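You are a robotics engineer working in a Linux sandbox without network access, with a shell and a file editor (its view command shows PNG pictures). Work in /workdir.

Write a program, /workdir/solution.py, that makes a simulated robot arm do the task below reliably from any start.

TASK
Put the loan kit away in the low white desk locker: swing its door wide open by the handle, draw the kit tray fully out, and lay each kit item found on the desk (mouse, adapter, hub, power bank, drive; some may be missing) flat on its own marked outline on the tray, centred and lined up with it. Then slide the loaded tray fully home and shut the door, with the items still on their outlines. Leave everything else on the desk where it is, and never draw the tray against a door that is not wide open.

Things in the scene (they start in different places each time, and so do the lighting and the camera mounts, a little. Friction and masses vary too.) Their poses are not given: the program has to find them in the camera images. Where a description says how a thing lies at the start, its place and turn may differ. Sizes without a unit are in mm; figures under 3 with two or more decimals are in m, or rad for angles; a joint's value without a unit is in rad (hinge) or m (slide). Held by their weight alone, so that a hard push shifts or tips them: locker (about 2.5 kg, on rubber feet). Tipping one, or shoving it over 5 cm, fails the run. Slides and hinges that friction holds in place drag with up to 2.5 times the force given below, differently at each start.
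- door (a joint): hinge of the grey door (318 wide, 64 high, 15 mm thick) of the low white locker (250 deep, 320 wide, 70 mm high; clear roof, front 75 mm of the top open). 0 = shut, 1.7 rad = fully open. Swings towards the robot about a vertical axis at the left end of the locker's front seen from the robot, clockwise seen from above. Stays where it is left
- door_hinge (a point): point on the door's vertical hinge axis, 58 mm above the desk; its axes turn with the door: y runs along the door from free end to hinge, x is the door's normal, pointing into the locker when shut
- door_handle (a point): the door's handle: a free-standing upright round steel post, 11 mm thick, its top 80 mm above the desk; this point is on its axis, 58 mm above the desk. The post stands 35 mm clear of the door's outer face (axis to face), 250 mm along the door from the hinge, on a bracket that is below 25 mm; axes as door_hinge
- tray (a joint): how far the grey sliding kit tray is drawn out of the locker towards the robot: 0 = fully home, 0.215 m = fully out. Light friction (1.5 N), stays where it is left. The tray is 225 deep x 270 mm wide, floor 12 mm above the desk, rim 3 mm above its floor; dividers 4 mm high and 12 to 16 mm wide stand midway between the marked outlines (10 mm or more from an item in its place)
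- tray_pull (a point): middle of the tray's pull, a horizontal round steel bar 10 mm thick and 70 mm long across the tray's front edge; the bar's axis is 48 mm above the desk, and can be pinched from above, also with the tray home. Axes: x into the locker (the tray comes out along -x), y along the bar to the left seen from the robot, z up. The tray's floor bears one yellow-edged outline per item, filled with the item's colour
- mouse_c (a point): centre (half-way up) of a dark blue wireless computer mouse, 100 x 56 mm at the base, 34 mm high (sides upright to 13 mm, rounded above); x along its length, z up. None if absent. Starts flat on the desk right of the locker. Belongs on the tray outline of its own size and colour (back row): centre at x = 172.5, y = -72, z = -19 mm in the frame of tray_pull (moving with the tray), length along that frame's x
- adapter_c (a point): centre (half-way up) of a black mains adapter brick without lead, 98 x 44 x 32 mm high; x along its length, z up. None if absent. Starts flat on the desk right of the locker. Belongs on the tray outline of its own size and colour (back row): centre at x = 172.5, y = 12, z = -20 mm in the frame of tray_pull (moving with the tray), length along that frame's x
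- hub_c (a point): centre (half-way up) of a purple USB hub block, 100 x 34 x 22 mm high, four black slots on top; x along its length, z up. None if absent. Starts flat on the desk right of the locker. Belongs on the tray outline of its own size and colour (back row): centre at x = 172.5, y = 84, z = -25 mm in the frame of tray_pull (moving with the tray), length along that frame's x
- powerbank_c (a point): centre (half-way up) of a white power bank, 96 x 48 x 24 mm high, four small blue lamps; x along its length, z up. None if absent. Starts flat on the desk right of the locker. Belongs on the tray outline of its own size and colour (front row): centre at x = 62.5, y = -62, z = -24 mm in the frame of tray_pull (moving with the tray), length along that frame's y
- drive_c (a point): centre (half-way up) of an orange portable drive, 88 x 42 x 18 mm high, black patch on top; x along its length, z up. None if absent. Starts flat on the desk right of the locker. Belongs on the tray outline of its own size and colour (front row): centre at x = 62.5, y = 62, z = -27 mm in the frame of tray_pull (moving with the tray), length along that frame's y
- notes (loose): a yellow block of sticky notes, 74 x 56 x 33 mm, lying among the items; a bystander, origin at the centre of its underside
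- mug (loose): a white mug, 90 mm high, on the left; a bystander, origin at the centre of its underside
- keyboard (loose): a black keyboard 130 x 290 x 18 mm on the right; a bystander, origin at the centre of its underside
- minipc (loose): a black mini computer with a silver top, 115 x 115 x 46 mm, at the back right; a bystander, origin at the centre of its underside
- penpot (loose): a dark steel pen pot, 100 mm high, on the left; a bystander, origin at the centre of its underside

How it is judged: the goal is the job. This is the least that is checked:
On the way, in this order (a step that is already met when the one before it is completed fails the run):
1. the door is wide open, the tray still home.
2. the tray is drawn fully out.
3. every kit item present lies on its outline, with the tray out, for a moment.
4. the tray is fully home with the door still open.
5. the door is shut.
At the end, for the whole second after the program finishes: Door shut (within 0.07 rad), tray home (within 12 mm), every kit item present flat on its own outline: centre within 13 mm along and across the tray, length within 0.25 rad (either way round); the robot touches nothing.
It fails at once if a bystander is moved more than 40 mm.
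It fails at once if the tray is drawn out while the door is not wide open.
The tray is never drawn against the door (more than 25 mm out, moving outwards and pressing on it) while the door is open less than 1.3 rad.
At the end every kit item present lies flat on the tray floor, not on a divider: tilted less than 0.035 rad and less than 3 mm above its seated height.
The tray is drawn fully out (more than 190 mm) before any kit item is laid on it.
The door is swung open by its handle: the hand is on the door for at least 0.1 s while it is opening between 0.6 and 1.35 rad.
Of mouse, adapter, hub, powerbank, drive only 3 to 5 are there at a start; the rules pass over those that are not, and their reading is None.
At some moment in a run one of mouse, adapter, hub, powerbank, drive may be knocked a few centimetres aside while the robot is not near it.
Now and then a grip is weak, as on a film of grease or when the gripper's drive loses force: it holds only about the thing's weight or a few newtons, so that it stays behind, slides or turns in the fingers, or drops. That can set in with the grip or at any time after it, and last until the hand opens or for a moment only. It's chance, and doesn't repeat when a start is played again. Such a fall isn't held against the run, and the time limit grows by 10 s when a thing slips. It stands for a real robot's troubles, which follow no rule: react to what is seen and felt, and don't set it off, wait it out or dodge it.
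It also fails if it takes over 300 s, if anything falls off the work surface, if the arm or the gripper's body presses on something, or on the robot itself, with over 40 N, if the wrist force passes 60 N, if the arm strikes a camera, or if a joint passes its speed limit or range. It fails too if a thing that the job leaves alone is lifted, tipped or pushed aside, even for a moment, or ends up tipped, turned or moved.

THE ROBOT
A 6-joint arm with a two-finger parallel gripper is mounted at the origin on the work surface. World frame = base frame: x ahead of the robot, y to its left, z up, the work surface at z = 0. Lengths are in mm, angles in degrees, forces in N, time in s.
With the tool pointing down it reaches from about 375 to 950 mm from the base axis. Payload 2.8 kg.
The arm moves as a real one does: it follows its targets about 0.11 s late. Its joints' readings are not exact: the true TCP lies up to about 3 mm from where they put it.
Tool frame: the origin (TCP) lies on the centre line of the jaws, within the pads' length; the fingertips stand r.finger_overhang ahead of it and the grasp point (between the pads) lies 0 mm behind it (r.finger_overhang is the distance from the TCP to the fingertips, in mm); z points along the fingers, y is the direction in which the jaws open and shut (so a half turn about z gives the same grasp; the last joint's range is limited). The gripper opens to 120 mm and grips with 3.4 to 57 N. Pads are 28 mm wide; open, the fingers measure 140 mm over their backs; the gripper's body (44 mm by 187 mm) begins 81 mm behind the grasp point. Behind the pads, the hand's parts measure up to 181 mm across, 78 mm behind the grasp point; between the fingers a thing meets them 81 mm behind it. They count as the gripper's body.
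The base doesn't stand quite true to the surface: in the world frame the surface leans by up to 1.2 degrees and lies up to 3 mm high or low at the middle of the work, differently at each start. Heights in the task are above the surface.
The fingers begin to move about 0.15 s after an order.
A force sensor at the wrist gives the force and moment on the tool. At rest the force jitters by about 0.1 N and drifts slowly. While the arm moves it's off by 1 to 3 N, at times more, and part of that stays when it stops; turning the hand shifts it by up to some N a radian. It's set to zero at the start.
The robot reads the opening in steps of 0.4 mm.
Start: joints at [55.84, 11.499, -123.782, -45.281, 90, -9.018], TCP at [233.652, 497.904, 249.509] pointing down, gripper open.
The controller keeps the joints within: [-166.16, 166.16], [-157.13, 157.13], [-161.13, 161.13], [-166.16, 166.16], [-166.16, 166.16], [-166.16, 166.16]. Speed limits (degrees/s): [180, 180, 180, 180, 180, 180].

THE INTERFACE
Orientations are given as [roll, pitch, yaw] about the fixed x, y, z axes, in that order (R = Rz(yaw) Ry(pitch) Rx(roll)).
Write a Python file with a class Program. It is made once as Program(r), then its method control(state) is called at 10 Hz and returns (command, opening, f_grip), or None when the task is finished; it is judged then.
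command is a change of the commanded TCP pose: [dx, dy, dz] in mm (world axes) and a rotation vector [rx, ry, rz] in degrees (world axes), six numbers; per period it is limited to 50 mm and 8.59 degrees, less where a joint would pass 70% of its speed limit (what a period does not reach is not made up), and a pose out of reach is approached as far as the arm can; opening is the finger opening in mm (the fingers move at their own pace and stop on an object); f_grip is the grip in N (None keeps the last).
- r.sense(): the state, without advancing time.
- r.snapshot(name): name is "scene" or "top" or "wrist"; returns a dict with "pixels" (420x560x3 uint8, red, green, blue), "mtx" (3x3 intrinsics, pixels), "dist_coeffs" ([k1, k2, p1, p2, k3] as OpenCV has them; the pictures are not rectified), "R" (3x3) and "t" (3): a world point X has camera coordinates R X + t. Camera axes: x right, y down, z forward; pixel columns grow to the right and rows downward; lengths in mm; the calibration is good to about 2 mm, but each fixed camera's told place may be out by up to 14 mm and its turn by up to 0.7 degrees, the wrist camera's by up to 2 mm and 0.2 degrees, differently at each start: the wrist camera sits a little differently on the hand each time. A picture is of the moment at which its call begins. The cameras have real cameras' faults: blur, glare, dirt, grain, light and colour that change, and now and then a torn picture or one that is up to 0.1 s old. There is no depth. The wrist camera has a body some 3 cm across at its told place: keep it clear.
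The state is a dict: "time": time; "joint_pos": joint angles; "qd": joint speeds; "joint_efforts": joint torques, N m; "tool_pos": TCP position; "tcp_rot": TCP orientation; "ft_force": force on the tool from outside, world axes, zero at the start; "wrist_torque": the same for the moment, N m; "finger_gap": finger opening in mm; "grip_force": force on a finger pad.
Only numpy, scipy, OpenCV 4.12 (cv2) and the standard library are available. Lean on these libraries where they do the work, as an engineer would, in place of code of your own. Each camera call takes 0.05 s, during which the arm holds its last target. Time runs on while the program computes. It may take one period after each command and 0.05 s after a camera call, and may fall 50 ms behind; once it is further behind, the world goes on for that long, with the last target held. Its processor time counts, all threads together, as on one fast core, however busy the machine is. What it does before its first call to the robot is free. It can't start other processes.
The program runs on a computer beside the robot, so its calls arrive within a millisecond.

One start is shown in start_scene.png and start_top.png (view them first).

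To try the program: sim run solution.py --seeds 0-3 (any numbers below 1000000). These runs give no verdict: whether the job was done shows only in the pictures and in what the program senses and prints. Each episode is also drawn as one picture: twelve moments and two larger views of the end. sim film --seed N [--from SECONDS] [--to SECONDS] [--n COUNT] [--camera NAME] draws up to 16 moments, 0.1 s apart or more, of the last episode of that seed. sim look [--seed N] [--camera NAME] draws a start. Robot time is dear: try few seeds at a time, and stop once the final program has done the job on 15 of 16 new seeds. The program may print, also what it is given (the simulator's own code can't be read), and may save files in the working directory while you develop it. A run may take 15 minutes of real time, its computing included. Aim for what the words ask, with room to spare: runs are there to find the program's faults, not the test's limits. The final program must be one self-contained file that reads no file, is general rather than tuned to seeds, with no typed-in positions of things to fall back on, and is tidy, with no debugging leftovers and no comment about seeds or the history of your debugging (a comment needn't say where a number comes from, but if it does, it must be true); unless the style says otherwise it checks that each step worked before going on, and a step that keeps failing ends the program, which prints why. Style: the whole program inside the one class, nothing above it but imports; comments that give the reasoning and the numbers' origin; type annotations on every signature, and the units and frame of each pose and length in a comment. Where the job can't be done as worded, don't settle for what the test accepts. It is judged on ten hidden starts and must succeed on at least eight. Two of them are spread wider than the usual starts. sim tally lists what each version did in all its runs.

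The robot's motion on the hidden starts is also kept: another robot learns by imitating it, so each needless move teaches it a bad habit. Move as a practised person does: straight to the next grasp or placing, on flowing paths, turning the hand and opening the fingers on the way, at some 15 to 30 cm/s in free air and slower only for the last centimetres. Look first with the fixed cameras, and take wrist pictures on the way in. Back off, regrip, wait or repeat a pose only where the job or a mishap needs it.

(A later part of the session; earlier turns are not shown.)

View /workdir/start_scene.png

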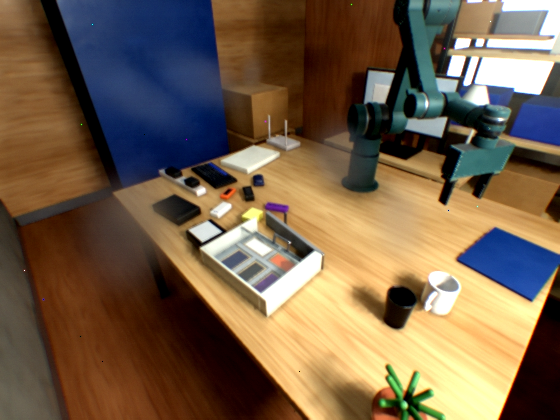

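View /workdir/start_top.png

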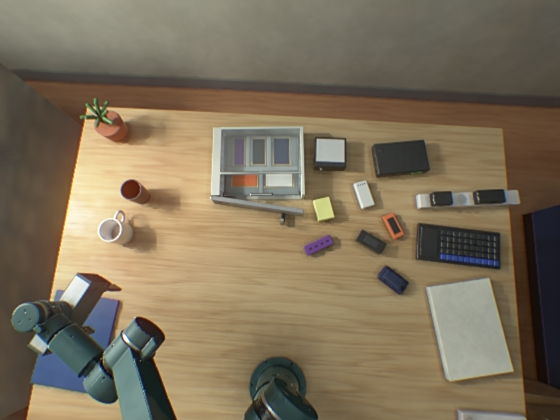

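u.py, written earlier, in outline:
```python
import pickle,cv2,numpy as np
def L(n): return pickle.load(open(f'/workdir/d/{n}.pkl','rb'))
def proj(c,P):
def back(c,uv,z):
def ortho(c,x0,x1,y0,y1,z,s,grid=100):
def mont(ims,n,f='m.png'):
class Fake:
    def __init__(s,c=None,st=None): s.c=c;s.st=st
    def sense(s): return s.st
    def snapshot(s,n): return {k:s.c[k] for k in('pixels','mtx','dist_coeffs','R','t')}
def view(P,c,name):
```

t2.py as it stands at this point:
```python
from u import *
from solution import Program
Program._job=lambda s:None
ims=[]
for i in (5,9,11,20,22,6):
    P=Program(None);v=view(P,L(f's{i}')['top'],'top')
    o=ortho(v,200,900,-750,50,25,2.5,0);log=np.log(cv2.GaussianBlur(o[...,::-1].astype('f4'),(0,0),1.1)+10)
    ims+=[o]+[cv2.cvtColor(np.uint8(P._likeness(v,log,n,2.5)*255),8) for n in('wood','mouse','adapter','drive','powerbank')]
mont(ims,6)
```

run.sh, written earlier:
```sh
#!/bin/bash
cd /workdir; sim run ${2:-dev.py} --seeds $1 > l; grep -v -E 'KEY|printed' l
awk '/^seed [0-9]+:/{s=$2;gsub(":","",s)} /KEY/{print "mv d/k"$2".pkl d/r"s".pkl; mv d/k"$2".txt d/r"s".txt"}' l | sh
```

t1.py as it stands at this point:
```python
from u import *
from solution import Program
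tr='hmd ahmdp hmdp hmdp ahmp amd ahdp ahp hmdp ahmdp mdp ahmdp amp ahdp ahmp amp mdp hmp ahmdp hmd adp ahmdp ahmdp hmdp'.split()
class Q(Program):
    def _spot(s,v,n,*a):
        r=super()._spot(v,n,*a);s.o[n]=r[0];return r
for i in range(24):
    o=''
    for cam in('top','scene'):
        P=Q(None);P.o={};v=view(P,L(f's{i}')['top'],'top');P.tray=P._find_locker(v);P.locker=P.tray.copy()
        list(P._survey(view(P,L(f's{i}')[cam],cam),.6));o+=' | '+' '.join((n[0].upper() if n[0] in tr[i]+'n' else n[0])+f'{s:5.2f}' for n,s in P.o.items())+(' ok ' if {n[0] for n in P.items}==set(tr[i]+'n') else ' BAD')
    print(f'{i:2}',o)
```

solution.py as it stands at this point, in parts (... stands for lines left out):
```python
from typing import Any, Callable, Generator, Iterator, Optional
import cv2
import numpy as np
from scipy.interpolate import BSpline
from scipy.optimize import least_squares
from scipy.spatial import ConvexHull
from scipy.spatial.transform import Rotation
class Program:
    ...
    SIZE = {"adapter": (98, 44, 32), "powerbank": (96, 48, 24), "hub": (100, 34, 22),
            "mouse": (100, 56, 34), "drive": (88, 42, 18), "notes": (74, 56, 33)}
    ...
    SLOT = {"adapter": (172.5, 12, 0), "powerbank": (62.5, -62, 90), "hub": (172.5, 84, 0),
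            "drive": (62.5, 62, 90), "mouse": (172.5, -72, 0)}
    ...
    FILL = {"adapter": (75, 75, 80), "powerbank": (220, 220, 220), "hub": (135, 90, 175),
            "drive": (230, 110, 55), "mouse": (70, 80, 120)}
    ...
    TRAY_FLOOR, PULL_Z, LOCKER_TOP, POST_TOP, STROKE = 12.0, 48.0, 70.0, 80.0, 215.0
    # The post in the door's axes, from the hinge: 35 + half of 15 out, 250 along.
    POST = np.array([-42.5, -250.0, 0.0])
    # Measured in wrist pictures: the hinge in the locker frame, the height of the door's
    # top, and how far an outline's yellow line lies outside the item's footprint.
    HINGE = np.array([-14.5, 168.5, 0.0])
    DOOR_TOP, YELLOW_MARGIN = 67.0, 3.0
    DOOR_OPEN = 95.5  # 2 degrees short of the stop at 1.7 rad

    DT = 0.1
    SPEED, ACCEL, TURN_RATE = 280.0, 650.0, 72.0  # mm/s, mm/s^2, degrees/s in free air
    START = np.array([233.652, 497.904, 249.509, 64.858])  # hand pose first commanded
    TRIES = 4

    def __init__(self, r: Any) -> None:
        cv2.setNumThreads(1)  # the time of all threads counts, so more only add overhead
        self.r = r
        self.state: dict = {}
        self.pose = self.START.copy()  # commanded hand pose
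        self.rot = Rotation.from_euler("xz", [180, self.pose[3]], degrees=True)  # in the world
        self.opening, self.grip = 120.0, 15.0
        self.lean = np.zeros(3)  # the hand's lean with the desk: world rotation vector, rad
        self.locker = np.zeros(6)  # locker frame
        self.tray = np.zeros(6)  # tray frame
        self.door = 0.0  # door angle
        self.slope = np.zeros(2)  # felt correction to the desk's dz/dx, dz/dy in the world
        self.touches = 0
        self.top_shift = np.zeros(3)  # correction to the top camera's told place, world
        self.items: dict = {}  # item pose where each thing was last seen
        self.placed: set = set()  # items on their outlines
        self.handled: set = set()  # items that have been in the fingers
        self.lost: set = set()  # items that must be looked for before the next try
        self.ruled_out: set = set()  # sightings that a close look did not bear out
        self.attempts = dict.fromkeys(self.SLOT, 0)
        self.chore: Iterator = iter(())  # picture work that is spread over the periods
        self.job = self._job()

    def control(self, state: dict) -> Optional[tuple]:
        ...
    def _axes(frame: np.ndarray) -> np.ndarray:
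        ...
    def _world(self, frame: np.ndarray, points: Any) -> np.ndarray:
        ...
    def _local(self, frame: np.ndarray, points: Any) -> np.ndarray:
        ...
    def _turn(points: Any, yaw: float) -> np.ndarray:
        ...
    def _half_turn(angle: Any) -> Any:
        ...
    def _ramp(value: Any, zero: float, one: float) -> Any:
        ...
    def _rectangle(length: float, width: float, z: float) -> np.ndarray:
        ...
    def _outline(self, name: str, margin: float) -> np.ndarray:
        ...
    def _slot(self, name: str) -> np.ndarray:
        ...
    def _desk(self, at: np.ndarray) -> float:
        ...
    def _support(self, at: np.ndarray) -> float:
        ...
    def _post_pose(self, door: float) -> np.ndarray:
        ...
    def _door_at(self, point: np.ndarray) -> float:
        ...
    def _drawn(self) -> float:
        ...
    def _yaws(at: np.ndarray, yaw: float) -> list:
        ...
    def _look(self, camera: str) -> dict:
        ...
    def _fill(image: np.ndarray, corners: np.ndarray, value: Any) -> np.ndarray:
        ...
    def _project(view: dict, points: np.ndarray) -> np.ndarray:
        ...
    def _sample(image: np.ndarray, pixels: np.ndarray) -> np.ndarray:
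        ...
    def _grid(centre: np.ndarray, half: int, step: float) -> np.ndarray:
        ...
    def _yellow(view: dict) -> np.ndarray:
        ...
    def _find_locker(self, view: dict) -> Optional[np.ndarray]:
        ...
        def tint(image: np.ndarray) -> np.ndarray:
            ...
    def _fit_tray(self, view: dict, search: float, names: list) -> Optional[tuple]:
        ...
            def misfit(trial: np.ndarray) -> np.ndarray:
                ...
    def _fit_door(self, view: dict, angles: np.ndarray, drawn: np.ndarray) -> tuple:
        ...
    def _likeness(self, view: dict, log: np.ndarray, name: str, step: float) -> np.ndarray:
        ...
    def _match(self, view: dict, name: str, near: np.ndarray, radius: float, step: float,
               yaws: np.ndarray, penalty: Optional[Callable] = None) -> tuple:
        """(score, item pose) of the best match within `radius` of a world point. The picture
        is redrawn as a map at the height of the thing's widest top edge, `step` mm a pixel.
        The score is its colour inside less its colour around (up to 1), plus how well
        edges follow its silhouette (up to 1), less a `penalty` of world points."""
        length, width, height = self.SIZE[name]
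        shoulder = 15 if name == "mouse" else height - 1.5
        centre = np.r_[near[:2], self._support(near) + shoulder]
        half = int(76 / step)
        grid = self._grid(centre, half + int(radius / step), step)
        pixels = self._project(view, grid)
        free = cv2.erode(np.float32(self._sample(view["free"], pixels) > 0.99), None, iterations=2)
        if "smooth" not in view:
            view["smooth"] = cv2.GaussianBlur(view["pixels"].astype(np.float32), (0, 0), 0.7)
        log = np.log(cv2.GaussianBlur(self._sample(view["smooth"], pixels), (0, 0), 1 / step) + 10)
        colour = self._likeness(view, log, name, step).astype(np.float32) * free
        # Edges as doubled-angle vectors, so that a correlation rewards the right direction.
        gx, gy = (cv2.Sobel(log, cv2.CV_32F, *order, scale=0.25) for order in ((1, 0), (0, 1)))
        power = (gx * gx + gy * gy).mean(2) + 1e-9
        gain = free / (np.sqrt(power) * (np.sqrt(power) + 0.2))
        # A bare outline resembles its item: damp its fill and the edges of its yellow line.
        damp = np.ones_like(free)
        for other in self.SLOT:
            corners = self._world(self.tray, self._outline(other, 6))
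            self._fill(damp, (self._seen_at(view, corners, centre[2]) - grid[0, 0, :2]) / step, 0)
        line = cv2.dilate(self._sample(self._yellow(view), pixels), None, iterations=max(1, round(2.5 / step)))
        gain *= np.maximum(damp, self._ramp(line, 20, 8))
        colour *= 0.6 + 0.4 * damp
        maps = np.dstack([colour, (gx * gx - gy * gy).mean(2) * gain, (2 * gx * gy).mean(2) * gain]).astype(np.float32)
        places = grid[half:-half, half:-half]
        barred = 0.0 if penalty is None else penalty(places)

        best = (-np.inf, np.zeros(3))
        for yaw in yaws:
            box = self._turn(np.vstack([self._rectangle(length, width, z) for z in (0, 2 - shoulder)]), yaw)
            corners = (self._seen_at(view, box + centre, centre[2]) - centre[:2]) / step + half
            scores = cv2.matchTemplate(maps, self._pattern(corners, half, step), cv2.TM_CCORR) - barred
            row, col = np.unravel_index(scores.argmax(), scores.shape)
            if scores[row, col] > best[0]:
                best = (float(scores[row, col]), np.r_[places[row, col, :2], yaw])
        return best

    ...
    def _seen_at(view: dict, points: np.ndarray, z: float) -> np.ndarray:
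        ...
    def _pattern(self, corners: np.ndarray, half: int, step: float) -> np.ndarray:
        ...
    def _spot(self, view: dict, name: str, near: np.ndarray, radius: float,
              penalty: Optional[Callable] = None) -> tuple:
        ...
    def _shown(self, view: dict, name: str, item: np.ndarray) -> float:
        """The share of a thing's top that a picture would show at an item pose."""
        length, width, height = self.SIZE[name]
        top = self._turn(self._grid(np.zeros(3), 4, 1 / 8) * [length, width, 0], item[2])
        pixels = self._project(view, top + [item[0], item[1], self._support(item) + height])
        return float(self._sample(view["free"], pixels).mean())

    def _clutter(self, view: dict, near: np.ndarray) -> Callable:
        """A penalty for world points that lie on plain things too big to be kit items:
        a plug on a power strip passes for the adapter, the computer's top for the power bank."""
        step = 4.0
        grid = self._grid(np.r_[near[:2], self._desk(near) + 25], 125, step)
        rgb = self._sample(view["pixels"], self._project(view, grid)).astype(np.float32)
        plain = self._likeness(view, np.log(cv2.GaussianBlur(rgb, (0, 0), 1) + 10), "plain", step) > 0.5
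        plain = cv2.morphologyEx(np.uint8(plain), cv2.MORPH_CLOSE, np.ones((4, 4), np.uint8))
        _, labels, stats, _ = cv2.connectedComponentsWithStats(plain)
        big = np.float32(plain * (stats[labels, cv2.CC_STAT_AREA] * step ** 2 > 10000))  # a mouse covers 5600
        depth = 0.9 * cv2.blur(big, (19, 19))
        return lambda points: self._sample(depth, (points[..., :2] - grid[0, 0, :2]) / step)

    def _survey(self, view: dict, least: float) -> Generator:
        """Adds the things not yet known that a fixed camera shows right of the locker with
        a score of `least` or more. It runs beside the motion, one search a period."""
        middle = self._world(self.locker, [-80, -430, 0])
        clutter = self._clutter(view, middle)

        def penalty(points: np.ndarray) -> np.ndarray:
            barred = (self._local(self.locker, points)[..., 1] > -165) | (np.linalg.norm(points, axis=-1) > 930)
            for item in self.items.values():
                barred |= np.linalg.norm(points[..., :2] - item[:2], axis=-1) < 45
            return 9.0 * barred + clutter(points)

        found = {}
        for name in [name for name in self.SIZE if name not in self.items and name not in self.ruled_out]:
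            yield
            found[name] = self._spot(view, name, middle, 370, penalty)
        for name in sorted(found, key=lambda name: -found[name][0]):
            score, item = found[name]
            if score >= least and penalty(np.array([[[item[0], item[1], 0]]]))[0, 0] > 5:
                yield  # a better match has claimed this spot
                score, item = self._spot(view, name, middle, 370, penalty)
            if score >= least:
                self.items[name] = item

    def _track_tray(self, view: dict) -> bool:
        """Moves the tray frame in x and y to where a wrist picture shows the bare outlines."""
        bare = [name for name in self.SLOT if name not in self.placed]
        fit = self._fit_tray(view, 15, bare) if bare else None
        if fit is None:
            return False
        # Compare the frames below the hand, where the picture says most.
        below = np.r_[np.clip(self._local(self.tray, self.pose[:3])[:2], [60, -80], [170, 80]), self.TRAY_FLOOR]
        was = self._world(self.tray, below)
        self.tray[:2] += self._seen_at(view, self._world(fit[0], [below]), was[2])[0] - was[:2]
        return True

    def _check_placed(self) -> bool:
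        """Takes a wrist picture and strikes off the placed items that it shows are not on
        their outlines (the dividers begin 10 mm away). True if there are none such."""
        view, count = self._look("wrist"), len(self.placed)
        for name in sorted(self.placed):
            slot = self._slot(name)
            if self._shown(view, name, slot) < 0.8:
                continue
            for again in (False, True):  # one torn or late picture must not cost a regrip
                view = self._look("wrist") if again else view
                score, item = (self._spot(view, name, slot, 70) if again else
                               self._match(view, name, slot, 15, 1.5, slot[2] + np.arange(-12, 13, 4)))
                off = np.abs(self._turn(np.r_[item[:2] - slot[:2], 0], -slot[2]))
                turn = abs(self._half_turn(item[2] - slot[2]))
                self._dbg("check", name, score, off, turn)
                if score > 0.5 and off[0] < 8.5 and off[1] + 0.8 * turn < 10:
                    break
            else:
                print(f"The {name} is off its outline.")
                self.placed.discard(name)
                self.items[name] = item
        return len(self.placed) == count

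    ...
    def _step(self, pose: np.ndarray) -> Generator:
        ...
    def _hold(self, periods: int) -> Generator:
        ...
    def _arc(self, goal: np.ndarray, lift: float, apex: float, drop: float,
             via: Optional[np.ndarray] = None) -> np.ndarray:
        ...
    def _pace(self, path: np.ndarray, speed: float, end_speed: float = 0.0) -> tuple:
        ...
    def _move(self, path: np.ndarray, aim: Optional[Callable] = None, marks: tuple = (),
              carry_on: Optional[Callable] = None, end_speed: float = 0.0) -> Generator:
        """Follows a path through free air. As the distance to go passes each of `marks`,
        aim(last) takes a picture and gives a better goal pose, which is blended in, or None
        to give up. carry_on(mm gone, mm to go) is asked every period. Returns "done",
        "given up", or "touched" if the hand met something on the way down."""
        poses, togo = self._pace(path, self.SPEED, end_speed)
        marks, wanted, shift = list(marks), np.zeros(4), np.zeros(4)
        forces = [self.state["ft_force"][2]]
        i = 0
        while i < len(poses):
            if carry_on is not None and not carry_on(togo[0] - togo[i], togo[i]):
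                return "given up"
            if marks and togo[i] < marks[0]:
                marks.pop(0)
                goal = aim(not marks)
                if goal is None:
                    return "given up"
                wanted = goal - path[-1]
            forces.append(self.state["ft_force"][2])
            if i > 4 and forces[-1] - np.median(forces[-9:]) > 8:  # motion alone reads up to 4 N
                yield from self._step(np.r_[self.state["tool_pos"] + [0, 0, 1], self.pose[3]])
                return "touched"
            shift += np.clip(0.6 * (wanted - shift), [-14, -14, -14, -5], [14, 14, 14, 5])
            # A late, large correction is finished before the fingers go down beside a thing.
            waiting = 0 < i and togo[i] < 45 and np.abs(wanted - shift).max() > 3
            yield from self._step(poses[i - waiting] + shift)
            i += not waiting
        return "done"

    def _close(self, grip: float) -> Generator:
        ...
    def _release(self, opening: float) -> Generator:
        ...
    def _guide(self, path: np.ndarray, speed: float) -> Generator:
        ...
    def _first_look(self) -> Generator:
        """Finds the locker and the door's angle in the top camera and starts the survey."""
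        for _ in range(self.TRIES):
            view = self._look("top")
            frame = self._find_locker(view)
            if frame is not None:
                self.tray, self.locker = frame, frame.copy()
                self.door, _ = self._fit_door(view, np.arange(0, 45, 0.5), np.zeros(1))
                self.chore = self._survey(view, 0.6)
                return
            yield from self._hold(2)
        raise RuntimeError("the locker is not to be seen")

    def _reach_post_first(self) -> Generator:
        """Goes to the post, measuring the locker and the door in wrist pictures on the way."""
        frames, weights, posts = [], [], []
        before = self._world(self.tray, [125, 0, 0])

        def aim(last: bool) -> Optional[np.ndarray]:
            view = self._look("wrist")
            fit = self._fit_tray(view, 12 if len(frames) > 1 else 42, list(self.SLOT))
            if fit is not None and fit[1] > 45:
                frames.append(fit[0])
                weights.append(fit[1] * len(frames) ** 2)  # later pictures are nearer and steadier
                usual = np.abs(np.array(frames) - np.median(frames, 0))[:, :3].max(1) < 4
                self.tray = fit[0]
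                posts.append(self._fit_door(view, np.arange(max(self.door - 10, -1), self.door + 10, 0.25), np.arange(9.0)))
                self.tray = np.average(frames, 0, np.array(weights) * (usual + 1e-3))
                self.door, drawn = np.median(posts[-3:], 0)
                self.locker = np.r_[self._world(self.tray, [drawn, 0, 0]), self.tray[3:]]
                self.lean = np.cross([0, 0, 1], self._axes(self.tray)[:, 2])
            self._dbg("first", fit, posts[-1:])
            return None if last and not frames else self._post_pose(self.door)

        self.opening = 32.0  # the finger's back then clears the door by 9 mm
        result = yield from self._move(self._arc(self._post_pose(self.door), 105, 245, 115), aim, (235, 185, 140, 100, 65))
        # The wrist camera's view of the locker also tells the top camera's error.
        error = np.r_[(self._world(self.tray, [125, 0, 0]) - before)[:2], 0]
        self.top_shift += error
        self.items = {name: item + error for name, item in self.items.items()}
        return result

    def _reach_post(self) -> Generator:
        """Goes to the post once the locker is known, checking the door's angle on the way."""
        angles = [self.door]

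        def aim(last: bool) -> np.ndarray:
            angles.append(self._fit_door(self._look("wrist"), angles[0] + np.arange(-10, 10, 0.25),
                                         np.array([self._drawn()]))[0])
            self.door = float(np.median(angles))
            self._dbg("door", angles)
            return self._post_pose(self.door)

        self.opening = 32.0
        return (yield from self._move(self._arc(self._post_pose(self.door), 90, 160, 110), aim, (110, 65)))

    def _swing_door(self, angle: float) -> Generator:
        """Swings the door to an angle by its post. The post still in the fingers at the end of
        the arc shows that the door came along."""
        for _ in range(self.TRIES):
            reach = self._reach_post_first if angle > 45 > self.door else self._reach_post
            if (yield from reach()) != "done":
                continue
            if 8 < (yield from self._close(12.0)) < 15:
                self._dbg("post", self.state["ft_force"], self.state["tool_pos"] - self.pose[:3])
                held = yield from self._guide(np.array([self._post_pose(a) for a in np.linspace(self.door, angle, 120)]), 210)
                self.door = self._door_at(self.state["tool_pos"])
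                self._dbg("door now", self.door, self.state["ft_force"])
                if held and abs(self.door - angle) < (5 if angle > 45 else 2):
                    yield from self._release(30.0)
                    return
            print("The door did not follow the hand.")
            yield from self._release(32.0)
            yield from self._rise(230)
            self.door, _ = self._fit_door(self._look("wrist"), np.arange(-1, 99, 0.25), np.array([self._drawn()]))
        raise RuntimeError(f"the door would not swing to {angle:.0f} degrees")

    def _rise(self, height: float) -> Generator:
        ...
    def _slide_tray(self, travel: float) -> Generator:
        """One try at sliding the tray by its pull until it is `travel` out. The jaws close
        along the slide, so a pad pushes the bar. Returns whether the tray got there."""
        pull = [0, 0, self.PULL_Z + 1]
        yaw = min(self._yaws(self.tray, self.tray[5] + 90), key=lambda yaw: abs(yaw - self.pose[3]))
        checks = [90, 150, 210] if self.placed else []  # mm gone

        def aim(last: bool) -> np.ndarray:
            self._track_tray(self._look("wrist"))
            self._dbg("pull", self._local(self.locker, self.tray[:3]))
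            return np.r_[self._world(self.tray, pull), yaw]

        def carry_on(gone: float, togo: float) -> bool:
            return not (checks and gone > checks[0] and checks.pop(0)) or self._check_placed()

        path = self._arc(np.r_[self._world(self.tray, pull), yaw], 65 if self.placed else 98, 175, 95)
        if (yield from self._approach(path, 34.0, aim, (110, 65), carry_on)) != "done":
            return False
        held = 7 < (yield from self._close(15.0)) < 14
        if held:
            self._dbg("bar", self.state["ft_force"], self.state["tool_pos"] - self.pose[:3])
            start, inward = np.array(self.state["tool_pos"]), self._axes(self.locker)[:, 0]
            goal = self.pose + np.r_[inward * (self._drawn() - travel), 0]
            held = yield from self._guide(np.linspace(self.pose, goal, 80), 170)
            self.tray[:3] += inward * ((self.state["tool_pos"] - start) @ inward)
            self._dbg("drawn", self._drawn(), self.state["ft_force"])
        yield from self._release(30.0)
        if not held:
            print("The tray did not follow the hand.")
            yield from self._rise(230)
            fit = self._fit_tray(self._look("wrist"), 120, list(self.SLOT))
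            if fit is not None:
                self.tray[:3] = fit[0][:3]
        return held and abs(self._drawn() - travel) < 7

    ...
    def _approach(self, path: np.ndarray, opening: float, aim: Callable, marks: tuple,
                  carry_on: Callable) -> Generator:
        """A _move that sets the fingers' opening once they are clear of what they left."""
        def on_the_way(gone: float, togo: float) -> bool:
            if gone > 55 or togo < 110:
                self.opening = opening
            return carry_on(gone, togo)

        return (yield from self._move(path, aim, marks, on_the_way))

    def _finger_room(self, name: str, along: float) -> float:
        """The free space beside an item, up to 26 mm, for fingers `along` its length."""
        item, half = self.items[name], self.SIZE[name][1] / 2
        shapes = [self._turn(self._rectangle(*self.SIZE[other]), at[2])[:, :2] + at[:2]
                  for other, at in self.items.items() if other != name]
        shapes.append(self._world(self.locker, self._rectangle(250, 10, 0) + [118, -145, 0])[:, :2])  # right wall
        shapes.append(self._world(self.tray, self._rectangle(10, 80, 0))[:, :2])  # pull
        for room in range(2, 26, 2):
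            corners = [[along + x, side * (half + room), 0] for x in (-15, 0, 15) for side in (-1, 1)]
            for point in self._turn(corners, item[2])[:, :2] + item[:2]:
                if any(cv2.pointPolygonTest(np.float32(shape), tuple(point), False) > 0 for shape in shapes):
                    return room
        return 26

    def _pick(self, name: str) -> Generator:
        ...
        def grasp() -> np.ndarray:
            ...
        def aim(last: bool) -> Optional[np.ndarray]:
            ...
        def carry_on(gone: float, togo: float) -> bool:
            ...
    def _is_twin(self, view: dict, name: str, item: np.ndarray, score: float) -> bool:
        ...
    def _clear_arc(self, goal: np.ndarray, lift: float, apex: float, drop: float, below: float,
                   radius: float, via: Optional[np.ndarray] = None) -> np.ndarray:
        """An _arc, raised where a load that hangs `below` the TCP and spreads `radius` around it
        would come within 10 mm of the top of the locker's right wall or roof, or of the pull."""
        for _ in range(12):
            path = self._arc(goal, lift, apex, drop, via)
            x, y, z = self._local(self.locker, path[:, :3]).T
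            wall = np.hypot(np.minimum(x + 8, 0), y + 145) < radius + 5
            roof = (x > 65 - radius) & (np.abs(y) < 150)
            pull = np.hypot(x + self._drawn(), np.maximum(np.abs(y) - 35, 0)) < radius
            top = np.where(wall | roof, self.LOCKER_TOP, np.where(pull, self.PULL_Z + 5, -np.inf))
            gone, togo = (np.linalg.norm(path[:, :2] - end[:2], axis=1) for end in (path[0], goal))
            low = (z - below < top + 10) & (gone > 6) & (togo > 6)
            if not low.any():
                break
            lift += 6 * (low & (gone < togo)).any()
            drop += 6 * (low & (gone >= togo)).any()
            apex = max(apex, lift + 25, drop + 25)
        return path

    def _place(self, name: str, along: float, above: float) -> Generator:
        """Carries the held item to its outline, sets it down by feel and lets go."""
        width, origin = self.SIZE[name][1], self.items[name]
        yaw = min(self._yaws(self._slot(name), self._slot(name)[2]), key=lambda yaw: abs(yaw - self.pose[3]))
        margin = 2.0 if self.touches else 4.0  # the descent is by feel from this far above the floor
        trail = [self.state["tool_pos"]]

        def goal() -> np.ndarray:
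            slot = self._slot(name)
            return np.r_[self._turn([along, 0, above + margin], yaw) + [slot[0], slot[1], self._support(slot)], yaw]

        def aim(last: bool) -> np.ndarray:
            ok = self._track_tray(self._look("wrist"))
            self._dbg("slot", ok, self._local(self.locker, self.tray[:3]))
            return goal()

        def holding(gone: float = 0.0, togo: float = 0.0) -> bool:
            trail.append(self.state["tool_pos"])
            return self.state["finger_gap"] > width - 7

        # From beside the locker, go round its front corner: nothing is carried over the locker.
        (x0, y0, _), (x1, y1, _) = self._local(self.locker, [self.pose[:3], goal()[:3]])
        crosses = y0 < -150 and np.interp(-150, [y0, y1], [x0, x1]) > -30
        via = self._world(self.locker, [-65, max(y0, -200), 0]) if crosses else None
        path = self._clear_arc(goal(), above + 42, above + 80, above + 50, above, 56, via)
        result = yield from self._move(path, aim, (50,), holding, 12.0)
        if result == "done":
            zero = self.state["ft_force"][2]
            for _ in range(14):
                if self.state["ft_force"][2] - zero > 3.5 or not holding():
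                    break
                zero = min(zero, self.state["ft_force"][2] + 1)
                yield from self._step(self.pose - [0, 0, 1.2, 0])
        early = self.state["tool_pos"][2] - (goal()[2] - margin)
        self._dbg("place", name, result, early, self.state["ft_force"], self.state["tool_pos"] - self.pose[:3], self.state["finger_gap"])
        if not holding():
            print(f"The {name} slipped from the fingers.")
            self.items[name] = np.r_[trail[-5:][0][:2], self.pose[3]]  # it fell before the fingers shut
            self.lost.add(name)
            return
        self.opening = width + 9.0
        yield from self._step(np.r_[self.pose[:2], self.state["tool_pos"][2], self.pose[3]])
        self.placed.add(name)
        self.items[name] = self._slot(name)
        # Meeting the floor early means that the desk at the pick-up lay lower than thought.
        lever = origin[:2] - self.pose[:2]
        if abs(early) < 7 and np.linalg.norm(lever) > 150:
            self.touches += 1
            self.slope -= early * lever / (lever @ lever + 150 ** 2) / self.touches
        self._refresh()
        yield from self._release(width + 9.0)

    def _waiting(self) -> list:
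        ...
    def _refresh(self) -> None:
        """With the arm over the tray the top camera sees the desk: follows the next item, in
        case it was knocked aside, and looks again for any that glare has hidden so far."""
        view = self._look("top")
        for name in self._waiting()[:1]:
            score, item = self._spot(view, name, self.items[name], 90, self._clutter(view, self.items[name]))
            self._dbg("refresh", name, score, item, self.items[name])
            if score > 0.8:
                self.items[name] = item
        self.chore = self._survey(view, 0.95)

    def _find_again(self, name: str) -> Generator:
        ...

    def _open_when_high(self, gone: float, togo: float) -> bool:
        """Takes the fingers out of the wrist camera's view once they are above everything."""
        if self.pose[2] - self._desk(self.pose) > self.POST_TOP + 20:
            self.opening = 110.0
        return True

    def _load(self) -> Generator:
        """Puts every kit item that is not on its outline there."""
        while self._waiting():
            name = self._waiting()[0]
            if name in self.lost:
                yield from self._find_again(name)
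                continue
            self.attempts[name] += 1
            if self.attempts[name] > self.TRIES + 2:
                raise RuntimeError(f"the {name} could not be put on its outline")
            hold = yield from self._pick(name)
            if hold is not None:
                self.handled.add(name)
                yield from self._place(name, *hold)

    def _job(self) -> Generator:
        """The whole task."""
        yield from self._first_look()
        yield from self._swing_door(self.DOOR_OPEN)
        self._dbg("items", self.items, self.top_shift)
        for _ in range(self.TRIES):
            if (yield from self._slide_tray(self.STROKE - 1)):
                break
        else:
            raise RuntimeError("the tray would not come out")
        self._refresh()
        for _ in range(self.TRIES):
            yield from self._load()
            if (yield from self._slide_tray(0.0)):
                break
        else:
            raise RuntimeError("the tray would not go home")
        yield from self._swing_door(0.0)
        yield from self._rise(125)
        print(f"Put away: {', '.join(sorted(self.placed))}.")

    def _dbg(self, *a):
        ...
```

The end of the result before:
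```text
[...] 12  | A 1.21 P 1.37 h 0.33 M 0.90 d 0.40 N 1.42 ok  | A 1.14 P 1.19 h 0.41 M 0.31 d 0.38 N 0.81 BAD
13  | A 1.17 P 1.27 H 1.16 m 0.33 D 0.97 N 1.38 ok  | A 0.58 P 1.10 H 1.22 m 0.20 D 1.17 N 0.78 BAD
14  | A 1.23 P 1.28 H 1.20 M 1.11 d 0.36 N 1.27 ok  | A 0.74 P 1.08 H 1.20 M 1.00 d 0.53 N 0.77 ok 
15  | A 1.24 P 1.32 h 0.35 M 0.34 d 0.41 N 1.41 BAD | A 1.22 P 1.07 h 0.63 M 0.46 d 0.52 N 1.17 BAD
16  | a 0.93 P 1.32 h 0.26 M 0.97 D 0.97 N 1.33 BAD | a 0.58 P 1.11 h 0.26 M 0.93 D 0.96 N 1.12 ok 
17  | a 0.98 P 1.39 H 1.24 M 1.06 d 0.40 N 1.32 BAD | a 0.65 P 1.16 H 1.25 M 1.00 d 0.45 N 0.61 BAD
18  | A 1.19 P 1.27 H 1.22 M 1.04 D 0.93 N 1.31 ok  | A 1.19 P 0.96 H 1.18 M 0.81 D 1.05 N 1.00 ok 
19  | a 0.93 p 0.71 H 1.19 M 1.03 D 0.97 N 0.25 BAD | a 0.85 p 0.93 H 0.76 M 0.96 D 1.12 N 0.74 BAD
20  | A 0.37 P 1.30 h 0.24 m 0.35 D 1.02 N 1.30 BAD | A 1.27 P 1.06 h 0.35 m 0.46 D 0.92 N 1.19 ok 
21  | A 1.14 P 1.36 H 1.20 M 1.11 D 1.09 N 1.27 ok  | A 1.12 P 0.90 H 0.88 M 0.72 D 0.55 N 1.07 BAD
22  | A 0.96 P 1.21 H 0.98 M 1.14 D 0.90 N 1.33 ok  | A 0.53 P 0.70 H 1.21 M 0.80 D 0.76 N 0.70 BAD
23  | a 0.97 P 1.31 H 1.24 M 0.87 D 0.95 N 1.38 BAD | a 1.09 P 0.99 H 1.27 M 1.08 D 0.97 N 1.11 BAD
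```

```bash
cd /workdir; cat > t2.py <<'E'
from u import *
from solution import Program
ims=[]
for i in (0,15,19,20,12,11):
    P=Program(None);v=view(P,L(f's{i}')['top'],'top');f=P._find_locker(v)
    vv=dict(v,R=v['R']@P._axes(f),t=v['t']+v['R']@f[:3])
    o=ortho(vv,-400,300,-950,200,15,2.5,0);log=np.log(cv2.GaussianBlur(o[...,::-1].astype('f4'),(0,0),1.6)+10)
    ims+=[ortho(vv,-400,300,-950,200,15,2.5,100)]+[cv2.cvtColor(np.uint8(P._likeness(v,log,n,2.5)*255),8) for n in('plain',)]
mont(ims,4)
E
python3 t2.py
```

View /workdir/m.png

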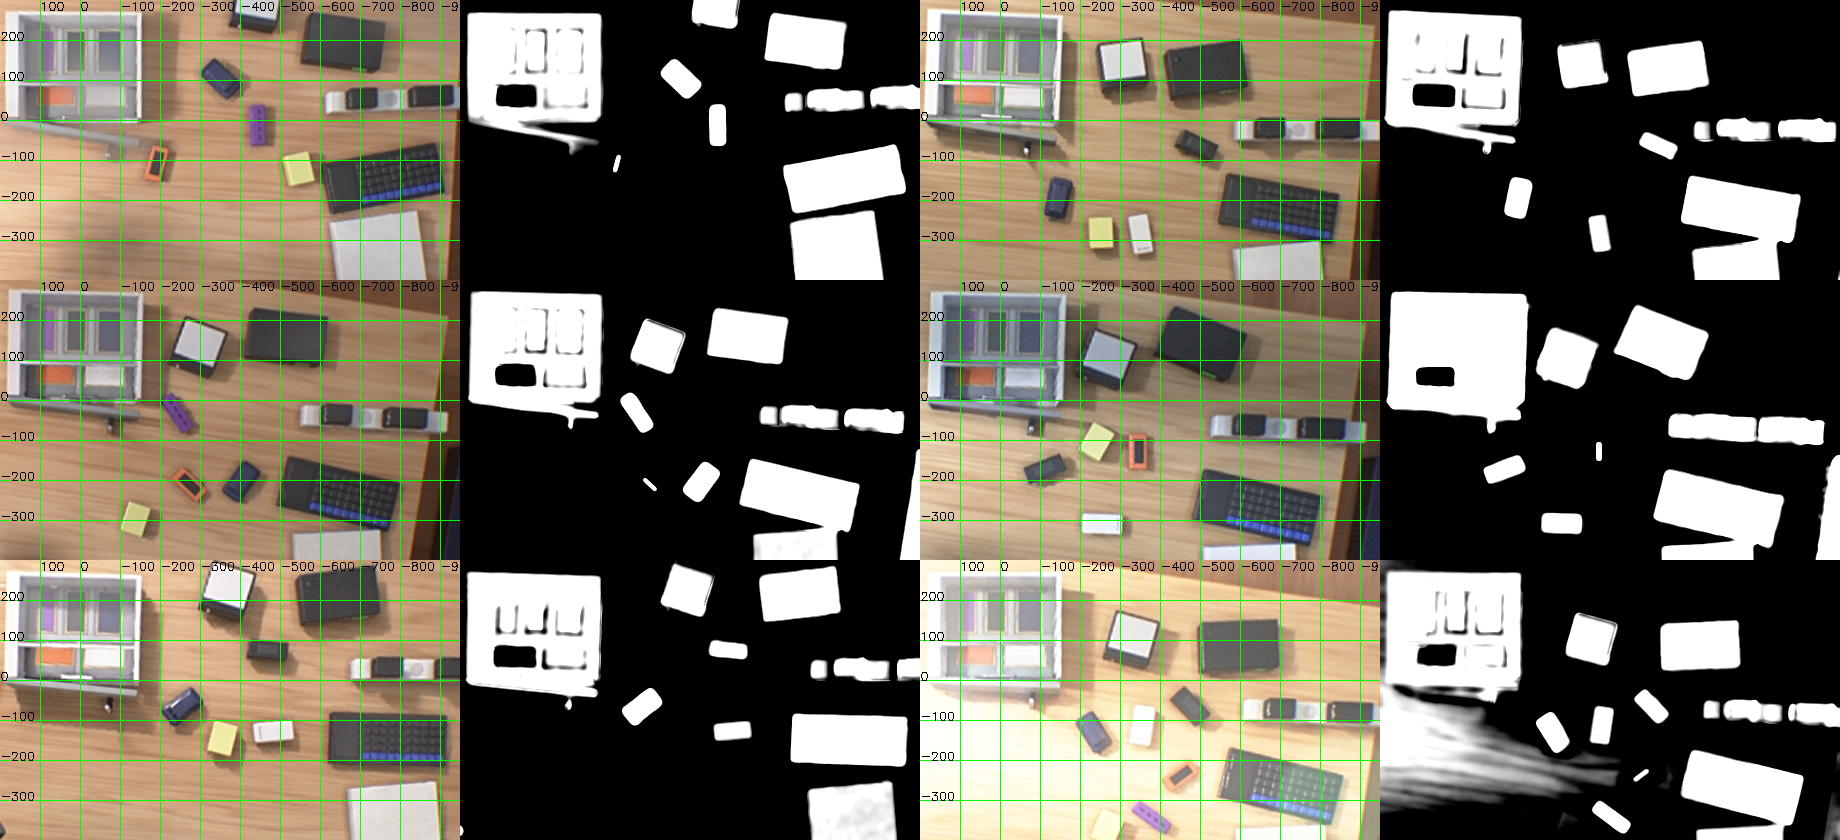

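```bash
cd /workdir; cat > ed.py <<'E'
def edit(*pairs,f='/workdir/solution.py'):
    s=open(f).read()
    for p in pairs:
        if len(p)==2:
            assert s.count(p[0])==1,(s.count(p[0]),p[0]); s=s.replace(*p)
        else:
            i=s.index(p[0]);j=s.index(p[1],i);s=s[:i]+p[2]+s[j:]
    open(f,'w').write(s)
E
python3 - <<'E'
from ed import edit
edit(('    def _clutter(','    def _track_tray','''    def _clutter(self, view: dict, near: np.ndarray) -> Callable:
        """A penalty for world points on the desk's other things, parts of which pass for kit
        items: the computer's top for the power bank, a plug on a power strip for the adapter."""
        step = 4.0
        grid = self._grid(np.r_[near[:2], self._desk(near) + 25], 125, step)
        rgb = self._sample(view["pixels"], self._project(view, grid)).astype(np.float32)
        log = np.log(cv2.GaussianBlur(rgb, (0, 0), 1) + 10)
        plain = self._likeness(view, log, "plain", step)
        _, labels, stats, _ = cv2.connectedComponentsWithStats(np.uint8(plain > 0.8))
        big = (labels > 0) & (stats[labels, cv2.CC_STAT_AREA] * step ** 2 > 11000)  # two mice
        depth = 0.8 * cv2.blur(np.float32(big), (19, 19))
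        # On a strip, pale plastic lies beyond both ends of an item's length but not beside it.
        pale = cv2.blur(np.float32(plain * (log[..., 1] > view["wood"][1] - 0.25)), (3, 3))
        for yaw in range(0, 180, 15):
            ahead, behind, left, right = (np.roll(pale, tuple(shift), (1, 0)) for shift in np.int32(
                self._turn([[68, 0, 0], [-68, 0, 0], [0, 50, 0], [0, -50, 0]], yaw)[:, :2] / step))
            strip = np.minimum(ahead, behind) - np.maximum(left, right)
            depth = np.maximum(depth, cv2.dilate(strip, None, iterations=4))
        return lambda points: self._sample(depth, (points[..., :2] - grid[0, 0, :2]) / step)

    def _survey(self, view: dict, doubt: float) -> Generator:
        """Adds the things not yet known that the top camera shows right of the locker, asking
        for `doubt` more than the usual score. It runs beside the motion, one search a period."""
        middle = self._world(self.locker, [-100, -380, 0])
        clutter = self._clutter(view, middle)

        def penalty(points: np.ndarray) -> np.ndarray:
            x, y, _ = np.moveaxis(self._local(self.tray, points), -1, 0)
            barred = ((x > -30) & (y > -150)) | (np.linalg.norm(points, axis=-1) > 930)
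            for item in self.items.values():
                barred |= np.linalg.norm(points[..., :2] - item[:2], axis=-1) < 45
            return 9.0 * barred + clutter(points)

        found = {}
        for name in [name for name in self.SIZE if name not in self.items and name not in self.ruled_out]:
            yield
            found[name] = self._spot(view, name, middle, 380, penalty)
        for name in sorted(found, key=lambda name: -found[name][0]):
            # Absent things score up to 0.45; white has more look-alikes, which reach 0.7.
            (score, item), least = found[name], doubt + (0.8 if name == "powerbank" else 0.56)
            if score >= least and penalty(np.array([[[item[0], item[1], 0]]]))[0, 0] > 5:
                yield  # a better match has claimed this spot
                score, item = self._spot(view, name, middle, 380, penalty)
            if score >= least:
                self.items[name] = item

'''),
('self._survey(view, 0.6)','self._survey(view, 0.0)'),('self._survey(view, 0.95)','self._survey(view, 0.25)'),
('''            if carry_on is not None and not carry_on(togo[0] - togo[i], togo[i]):
                return "given up"
            if marks and togo[i] < marks[0]:
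                marks.pop(0)
                goal = aim(not marks)
                if goal is None:
                    return "given up"
                wanted = goal - path[-1]
''','''            if carry_on is not None and not carry_on(togo[0] - togo[i], togo[i]):
                goal = None
            elif marks and togo[i] < marks[0]:
                marks.pop(0)
                goal = aim(not marks)
            if goal is None:
                stride = poses[i] + shift - self.pose
                for share in (0.65, 0.3) if togo[i] > 70 else ():  # brake gently where there is room
                    yield from self._step(self.pose + share * stride)
                return "given up"
            wanted = goal - path[-1]
'''),
('marks, wanted, shift = list(marks), np.zeros(4), np.zeros(4)','marks, goal, shift = list(marks), path[-1], np.zeros(4)'),
('''        before = self._world(self.tray, [125, 0, 0])

''','\n'),
('''                frames.append(fit[0])
''','''                before = self._world(self.tray, [125, 0, 0])
                frames.append(fit[0])
'''),
('''            self._dbg("first"''','    def _reach_post(self','''                # The wrist camera's view of the locker also tells the top camera's error.
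                error = np.r_[(self._world(self.tray, [125, 0, 0]) - before)[:2], 0]
                self.top_shift += error
                self.items = {name: item + error for name, item in self.items.items()}
            self._dbg("first", fit, posts[-1:])
            blocked = (last or len(frames) > 2) and self._in_the_way()
            return None if blocked or (last and not frames) else self._post_pose(self.door)

        path = self._arc(self._post_pose(self.door), 105, 245, 115)
        result = yield from self._approach(path, self.HANDLE_GAP, aim, (235, 185, 140, 100, 65))
        self.measured = bool(frames)
        return result

'''),
('''        self.opening = 32.0
        return (yield from self._move(self._arc(self._post_pose(self.door), 90, 160, 110), aim, (110, 65)))
''','''        path = self._arc(self._post_pose(self.door), 90, 160, 110)
        return (yield from self._approach(path, self.HANDLE_GAP, aim, (110, 65)))
'''),
('''            reach = self._reach_post_first if angle > 45 > self.door else self._reach_post
            if (yield from reach()) != "done":
''','''            if self.measured and angle > 45:
                yield from self._shift_items(self._in_the_way, False)
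            if (yield from self._reach_post() if self.measured else self._reach_post_first()) != "done":
'''),
('self._release(32.0)','self._release(self.HANDLE_GAP)'),('path, 34.0, aim','path, self.HANDLE_GAP, aim'),
('''
    DT = 0.1''','''    HANDLE_GAP = 32.0  # opening for post and pull: a finger's back then clears the door by 9 mm

    DT = 0.1'''),
('''        self.door = 0.0  # door angle
''','''        self.door = 0.0  # door angle
        self.measured = False  # whether the wrist camera has seen the locker yet
'''),
('''                  carry_on: Callable) -> Generator:''','''                  carry_on: Optional[Callable] = None) -> Generator:'''),
('            return carry_on(gone, togo)','            return carry_on is None or carry_on(gone, togo)'),
('    def _finger_room','    def _finger_room','''    def _footprint(self, name: str, item: np.ndarray, margin: float) -> np.ndarray:
        """World points (9, 9, 3), at z = 0, spread over a thing's footprint grown by a margin."""
        length, width, _ = np.array(self.SIZE[name]) + 2 * margin
        return self._turn(self._grid(np.zeros(3), 4, 1 / 8) * [length, width, 0], item[2]) + [item[0], item[1], 0]

    def _swept(self, points: np.ndarray) -> np.ndarray:
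        """Which world points the door (318 wide) or the tray (270 wide) will pass over."""
        x, y, _ = np.moveaxis(self._local(self.locker, points), -1, 0)
        door = np.hypot(x - self.HINGE[0], y - self.HINGE[1]) < 318
        return (x < 0) & (door | ((x > -self.STROKE - 10) & (np.abs(y) < 135)))

    def _in_the_way(self) -> list:
        """The kit items that door or tray would shove, given 8 mm of doubt in the top camera."""
        return [name for name in self._waiting() if self._swept(self._footprint(name, self.items[name], 8)).any()]

    def _parking(self, name: str) -> np.ndarray:
        """The nearest item pose on bare desk that is out of the way, with room for the fingers."""
        item = self.items[name]
        shifts = self._grid(np.zeros(3), 15, 20).reshape(-1, 3)
        points = self._footprint(name, item, 25).reshape(-1, 3) + shifts[:, None]
        taken = self._swept(points) | (self.first_clutter(points - self.top_shift) > 0.3)
        for other in self.items.keys() - {name}:
            inside = self._turn(points - [*self.items[other][:2], 0], -self.items[other][2])
            taken |= (np.abs(inside) <= np.array(self.SIZE[other]) / 2).all(-1)
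        near_base = np.linalg.norm(item[:2] + shifts[:, :2], axis=1) < 380
        return item + shifts[np.argmin(np.linalg.norm(shifts, axis=1) + 300 * taken.sum(1) + 1e4 * near_base)]

'''),
('''                self.chore = self._survey(view, 0.0)
''','''                self.first_clutter = self._clutter(view, self._world(frame, self.ITEM_AREA))
                self.chore = self._survey(view, self.first_clutter, 0.0)
'''),
('view: dict, doubt: float','view: dict, clutter: Callable, doubt: float'),
('''[-100, -380, 0])
        clutter = self._clutter(view, middle)
''','''self.ITEM_AREA)
'''),
('''        for name in self._waiting()[:1]:
            score, item = self._spot(view, name, self.items[name], 90, self._clutter(view, self.items[name]))
''','''        clutter = self._clutter(view, self._world(self.locker, self.ITEM_AREA))
        for name in self._waiting()[:1]:
            score, item = self._spot(view, name, self.items[name], 90, clutter)
'''),('self._survey(view, 0.25)','self._survey(view, clutter, 0.25)'),
('''    DOOR_OPEN =''','''    ITEM_AREA = (-100, -380, 0)  # locker frame: middle of the 760 mm square searched on its right
    DOOR_OPEN ='''),
('''        self.placed: set''','''        self.first_clutter: Optional[Callable] = None  # see _clutter; from the first top picture
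        self.placed: set'''),
('''        length, width, height = self.SIZE[name]
        top = self._turn(self._grid(np.zeros(3), 4, 1 / 8) * [length, width, 0], item[2])
        pixels = self._project(view, top + [item[0], item[1], self._support(item) + height])
        return float(self._sample(view["free"], pixels).mean())
''','''        top = self._footprint(name, item, 0) + [0, 0, self._support(item) + self.SIZE[name][2]]
        return float(self._sample(view["free"], self._project(view, top)).mean())
'''),
('    def _place(','        margin = 2.0','''    def _place(self, name: str, along: float, above: float, parking: Optional[np.ndarray]) -> Generator:
        """Carries the held item to its outline, or else to the item pose `parking`, sets it down
        by feel and lets go."""
        def target() -> np.ndarray:
            return self._slot(name) if parking is None else parking

        width, origin = self.SIZE[name][1], self.items[name]
        yaw = min(self._yaws(target(), target()[2]), key=lambda yaw: abs(yaw - self.pose[3]))
'''),
('''            slot = self._slot(name)
            return np.r_[self._turn([along, 0, above + margin], yaw) + [slot[0], slot[1], self._support(slot)], yaw]
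''','''            return np.r_[self._turn([along, 0, above + margin], yaw) + [*target()[:2], self._support(target())], yaw]
'''),
('''        path = self._clear_arc(goal(), above + 42, above + 80, above + 50, above, 56, via)
        result = yield from self._move(path, aim, (50,), holding, 12.0)''','''        path = self._clear_arc(goal(), above + 42, above + 80, above + 50, above, 56, via)
        result = yield from self._move(path, aim, (50,) if parking is None else (), holding, 12.0)'''),
('crosses = y0 < -150 and','crosses = y0 < -150 < y1 and'),
('''        self.placed.add(name)
        self.items[name] = self._slot(name)
''','''        self.items[name] = target()
'''),
('''        self._refresh()
        yield from self._release(width''','''        if parking is None:
            self.placed.add(name)
            self._refresh()
        yield from self._release(width'''),
('    def _load(','            if name in self.lost','''    def _shift_items(self, pending: Callable, to_tray: bool) -> Generator:
        """Moves the kit items that pending() names to their outlines, or else out of the way."""
        while pending():
            name = pending()[0]
'''),
('self._place(name, *hold)','self._place(name, *hold, None if to_tray else self._parking(name))'),
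('yield from self._load()','yield from self._shift_items(self._waiting, True)'),
('could not be put on its outline','could not be put in its place'),
('''            top = np.where(wall | roof, self.LOCKER_TOP, np.where(pull, self.PULL_Z + 5, -np.inf))
''','''            out, run, _ = self._turn(np.c_[x, y, z] - self.HINGE, self.door).T
            door = (np.hypot(out, run - np.clip(run, -318, 0)) < radius + 8) | (np.hypot(out - self.POST[0], run - self.POST[1]) < radius + 6)
            top = np.select([door, wall | roof, pull], [self.POST_TOP, self.LOCKER_TOP, self.PULL_Z + 5], -np.inf)
'''),("the top of the locker's right wall or roof, or of the pull.","the top of the door, the locker or the pull."),
)
E
sed -i "s/for cam in('top','scene')/for cam in('top',)/; s/P._survey(view(P,L(f's{i}')\[cam\],cam),.6)/P._survey(v,P._clutter(v,P._world(P.tray,P.ITEM_AREA)),0)/" t1.py; OPENBLAS_NUM_THREADS=1 python3 t1.py; ./run.sh 1; cat d/r1.txt
```

```text
 0  | a 0.39 p 0.70 H 1.20 M 1.09 D 1.05 N 1.34 ok 
 1  | A 1.27 P 1.24 H 1.22 M 1.04 D 1.04 N 1.23 ok 
 2  | a 0.61 P 1.20 H 1.20 M 0.97 D 1.05 N 1.31 BAD
 3  | a 0.43 P 1.33 H 1.24 M 1.03 D 1.04 N 1.45 ok 
 4  | A 1.16 P 1.29 H 1.23 M 1.02 d 0.40 N 1.36 ok 
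 5  | A 0.94 p 0.42 h 0.25 M 1.17 D 0.95 N 1.28 ok 
 6  | A 1.26 P 1.28 H 1.25 m 0.31 D 0.79 N 1.28 ok 
 7  | A 1.22 P 1.32 H 1.23 m 0.30 d 0.41 N 1.33 ok 
 8  | a 0.56 P 1.35 H 1.21 M 1.05 D 1.02 N 1.32 BAD
 9  | A 1.04 P 1.24 H 1.20 M 1.02 D 0.73 N 1.22 ok 
10  | a 0.43 P 1.35 h 0.30 M 1.08 D 1.01 N 1.35 ok 
11  | A 1.20 P 1.09 H 1.17 M 0.52 D 0.70 N 0.72 BAD
12  | A 1.21 P 1.37 h 0.33 M 0.90 d 0.40 N 1.42 ok 
13  | A 1.17 P 1.27 H 1.16 m 0.30 D 0.97 N 1.38 ok 
14  | A 1.24 P 1.28 H 1.21 M 1.11 d 0.36 N 1.27 ok 
15  | A 1.24 P 1.33 h 0.35 M 1.09 d 0.41 N 1.41 ok 
16  | a 0.60 P 1.32 h 0.29 M 0.97 D 0.97 N 1.33 BAD
17  | a 0.48 P 1.39 H 1.24 M 1.06 d 0.40 N 1.32 ok 
18  | A 1.19 P 1.17 H 1.22 M 1.04 D 0.93 N 1.32 ok 
19  | a 0.53 p 0.72 H 1.19 M 1.03 D 0.97 N 1.33 ok 
20  | A 1.28 P 1.30 h 0.25 m 0.18 D 1.02 N 1.29 ok 
21  | A 1.13 P 1.37 H 1.20 M 1.11 D 1.09 N 1.27 ok 
22  | A 0.77 P 1.22 H 0.98 M 1.13 D 0.90 N 1.34 ok 
23  | a 0.42 P 1.31 H 1.23 M 0.87 D 0.95 N 1.37 ok 
seed 1: stopped at 104.31 s: the program stopped with an error, or used up its computing time (104.31 s, 0.21 s of it while the program computed)
  peaks (forces smoothed over 0.04 s; joint_speed as a share of its limit): {'wrist_N': 11.21, 'joint_speed': 0.49}
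    Traceback (most recent call last):
      File "/workdir/dev.py", line 24, in control
    OSError: [Errno 27] File too large
    The powerbank slipped from the fingers.
    The drive slipped from the fingers.
    The hub is off its outline.
    The adapter is off its outline.
    The mouse is off its outline.
    The powerbank is off its outline.
    The adapter is off its outline.
    The adapter is off its outline.
    The mouse is off its outline.
    The mouse is off its outline.
    The powerbank is off its outline.
    Stopped: the tray would not go home
seed 1 drawn, picture: /workdir/pics/film_30_1.png
1 run
mv: cannot stat 'd/k.pkl': No such file or directory
mv: cannot stat 'd/k.txt': No such file or directory
cat: d/r1.txt: No such file or directory
```

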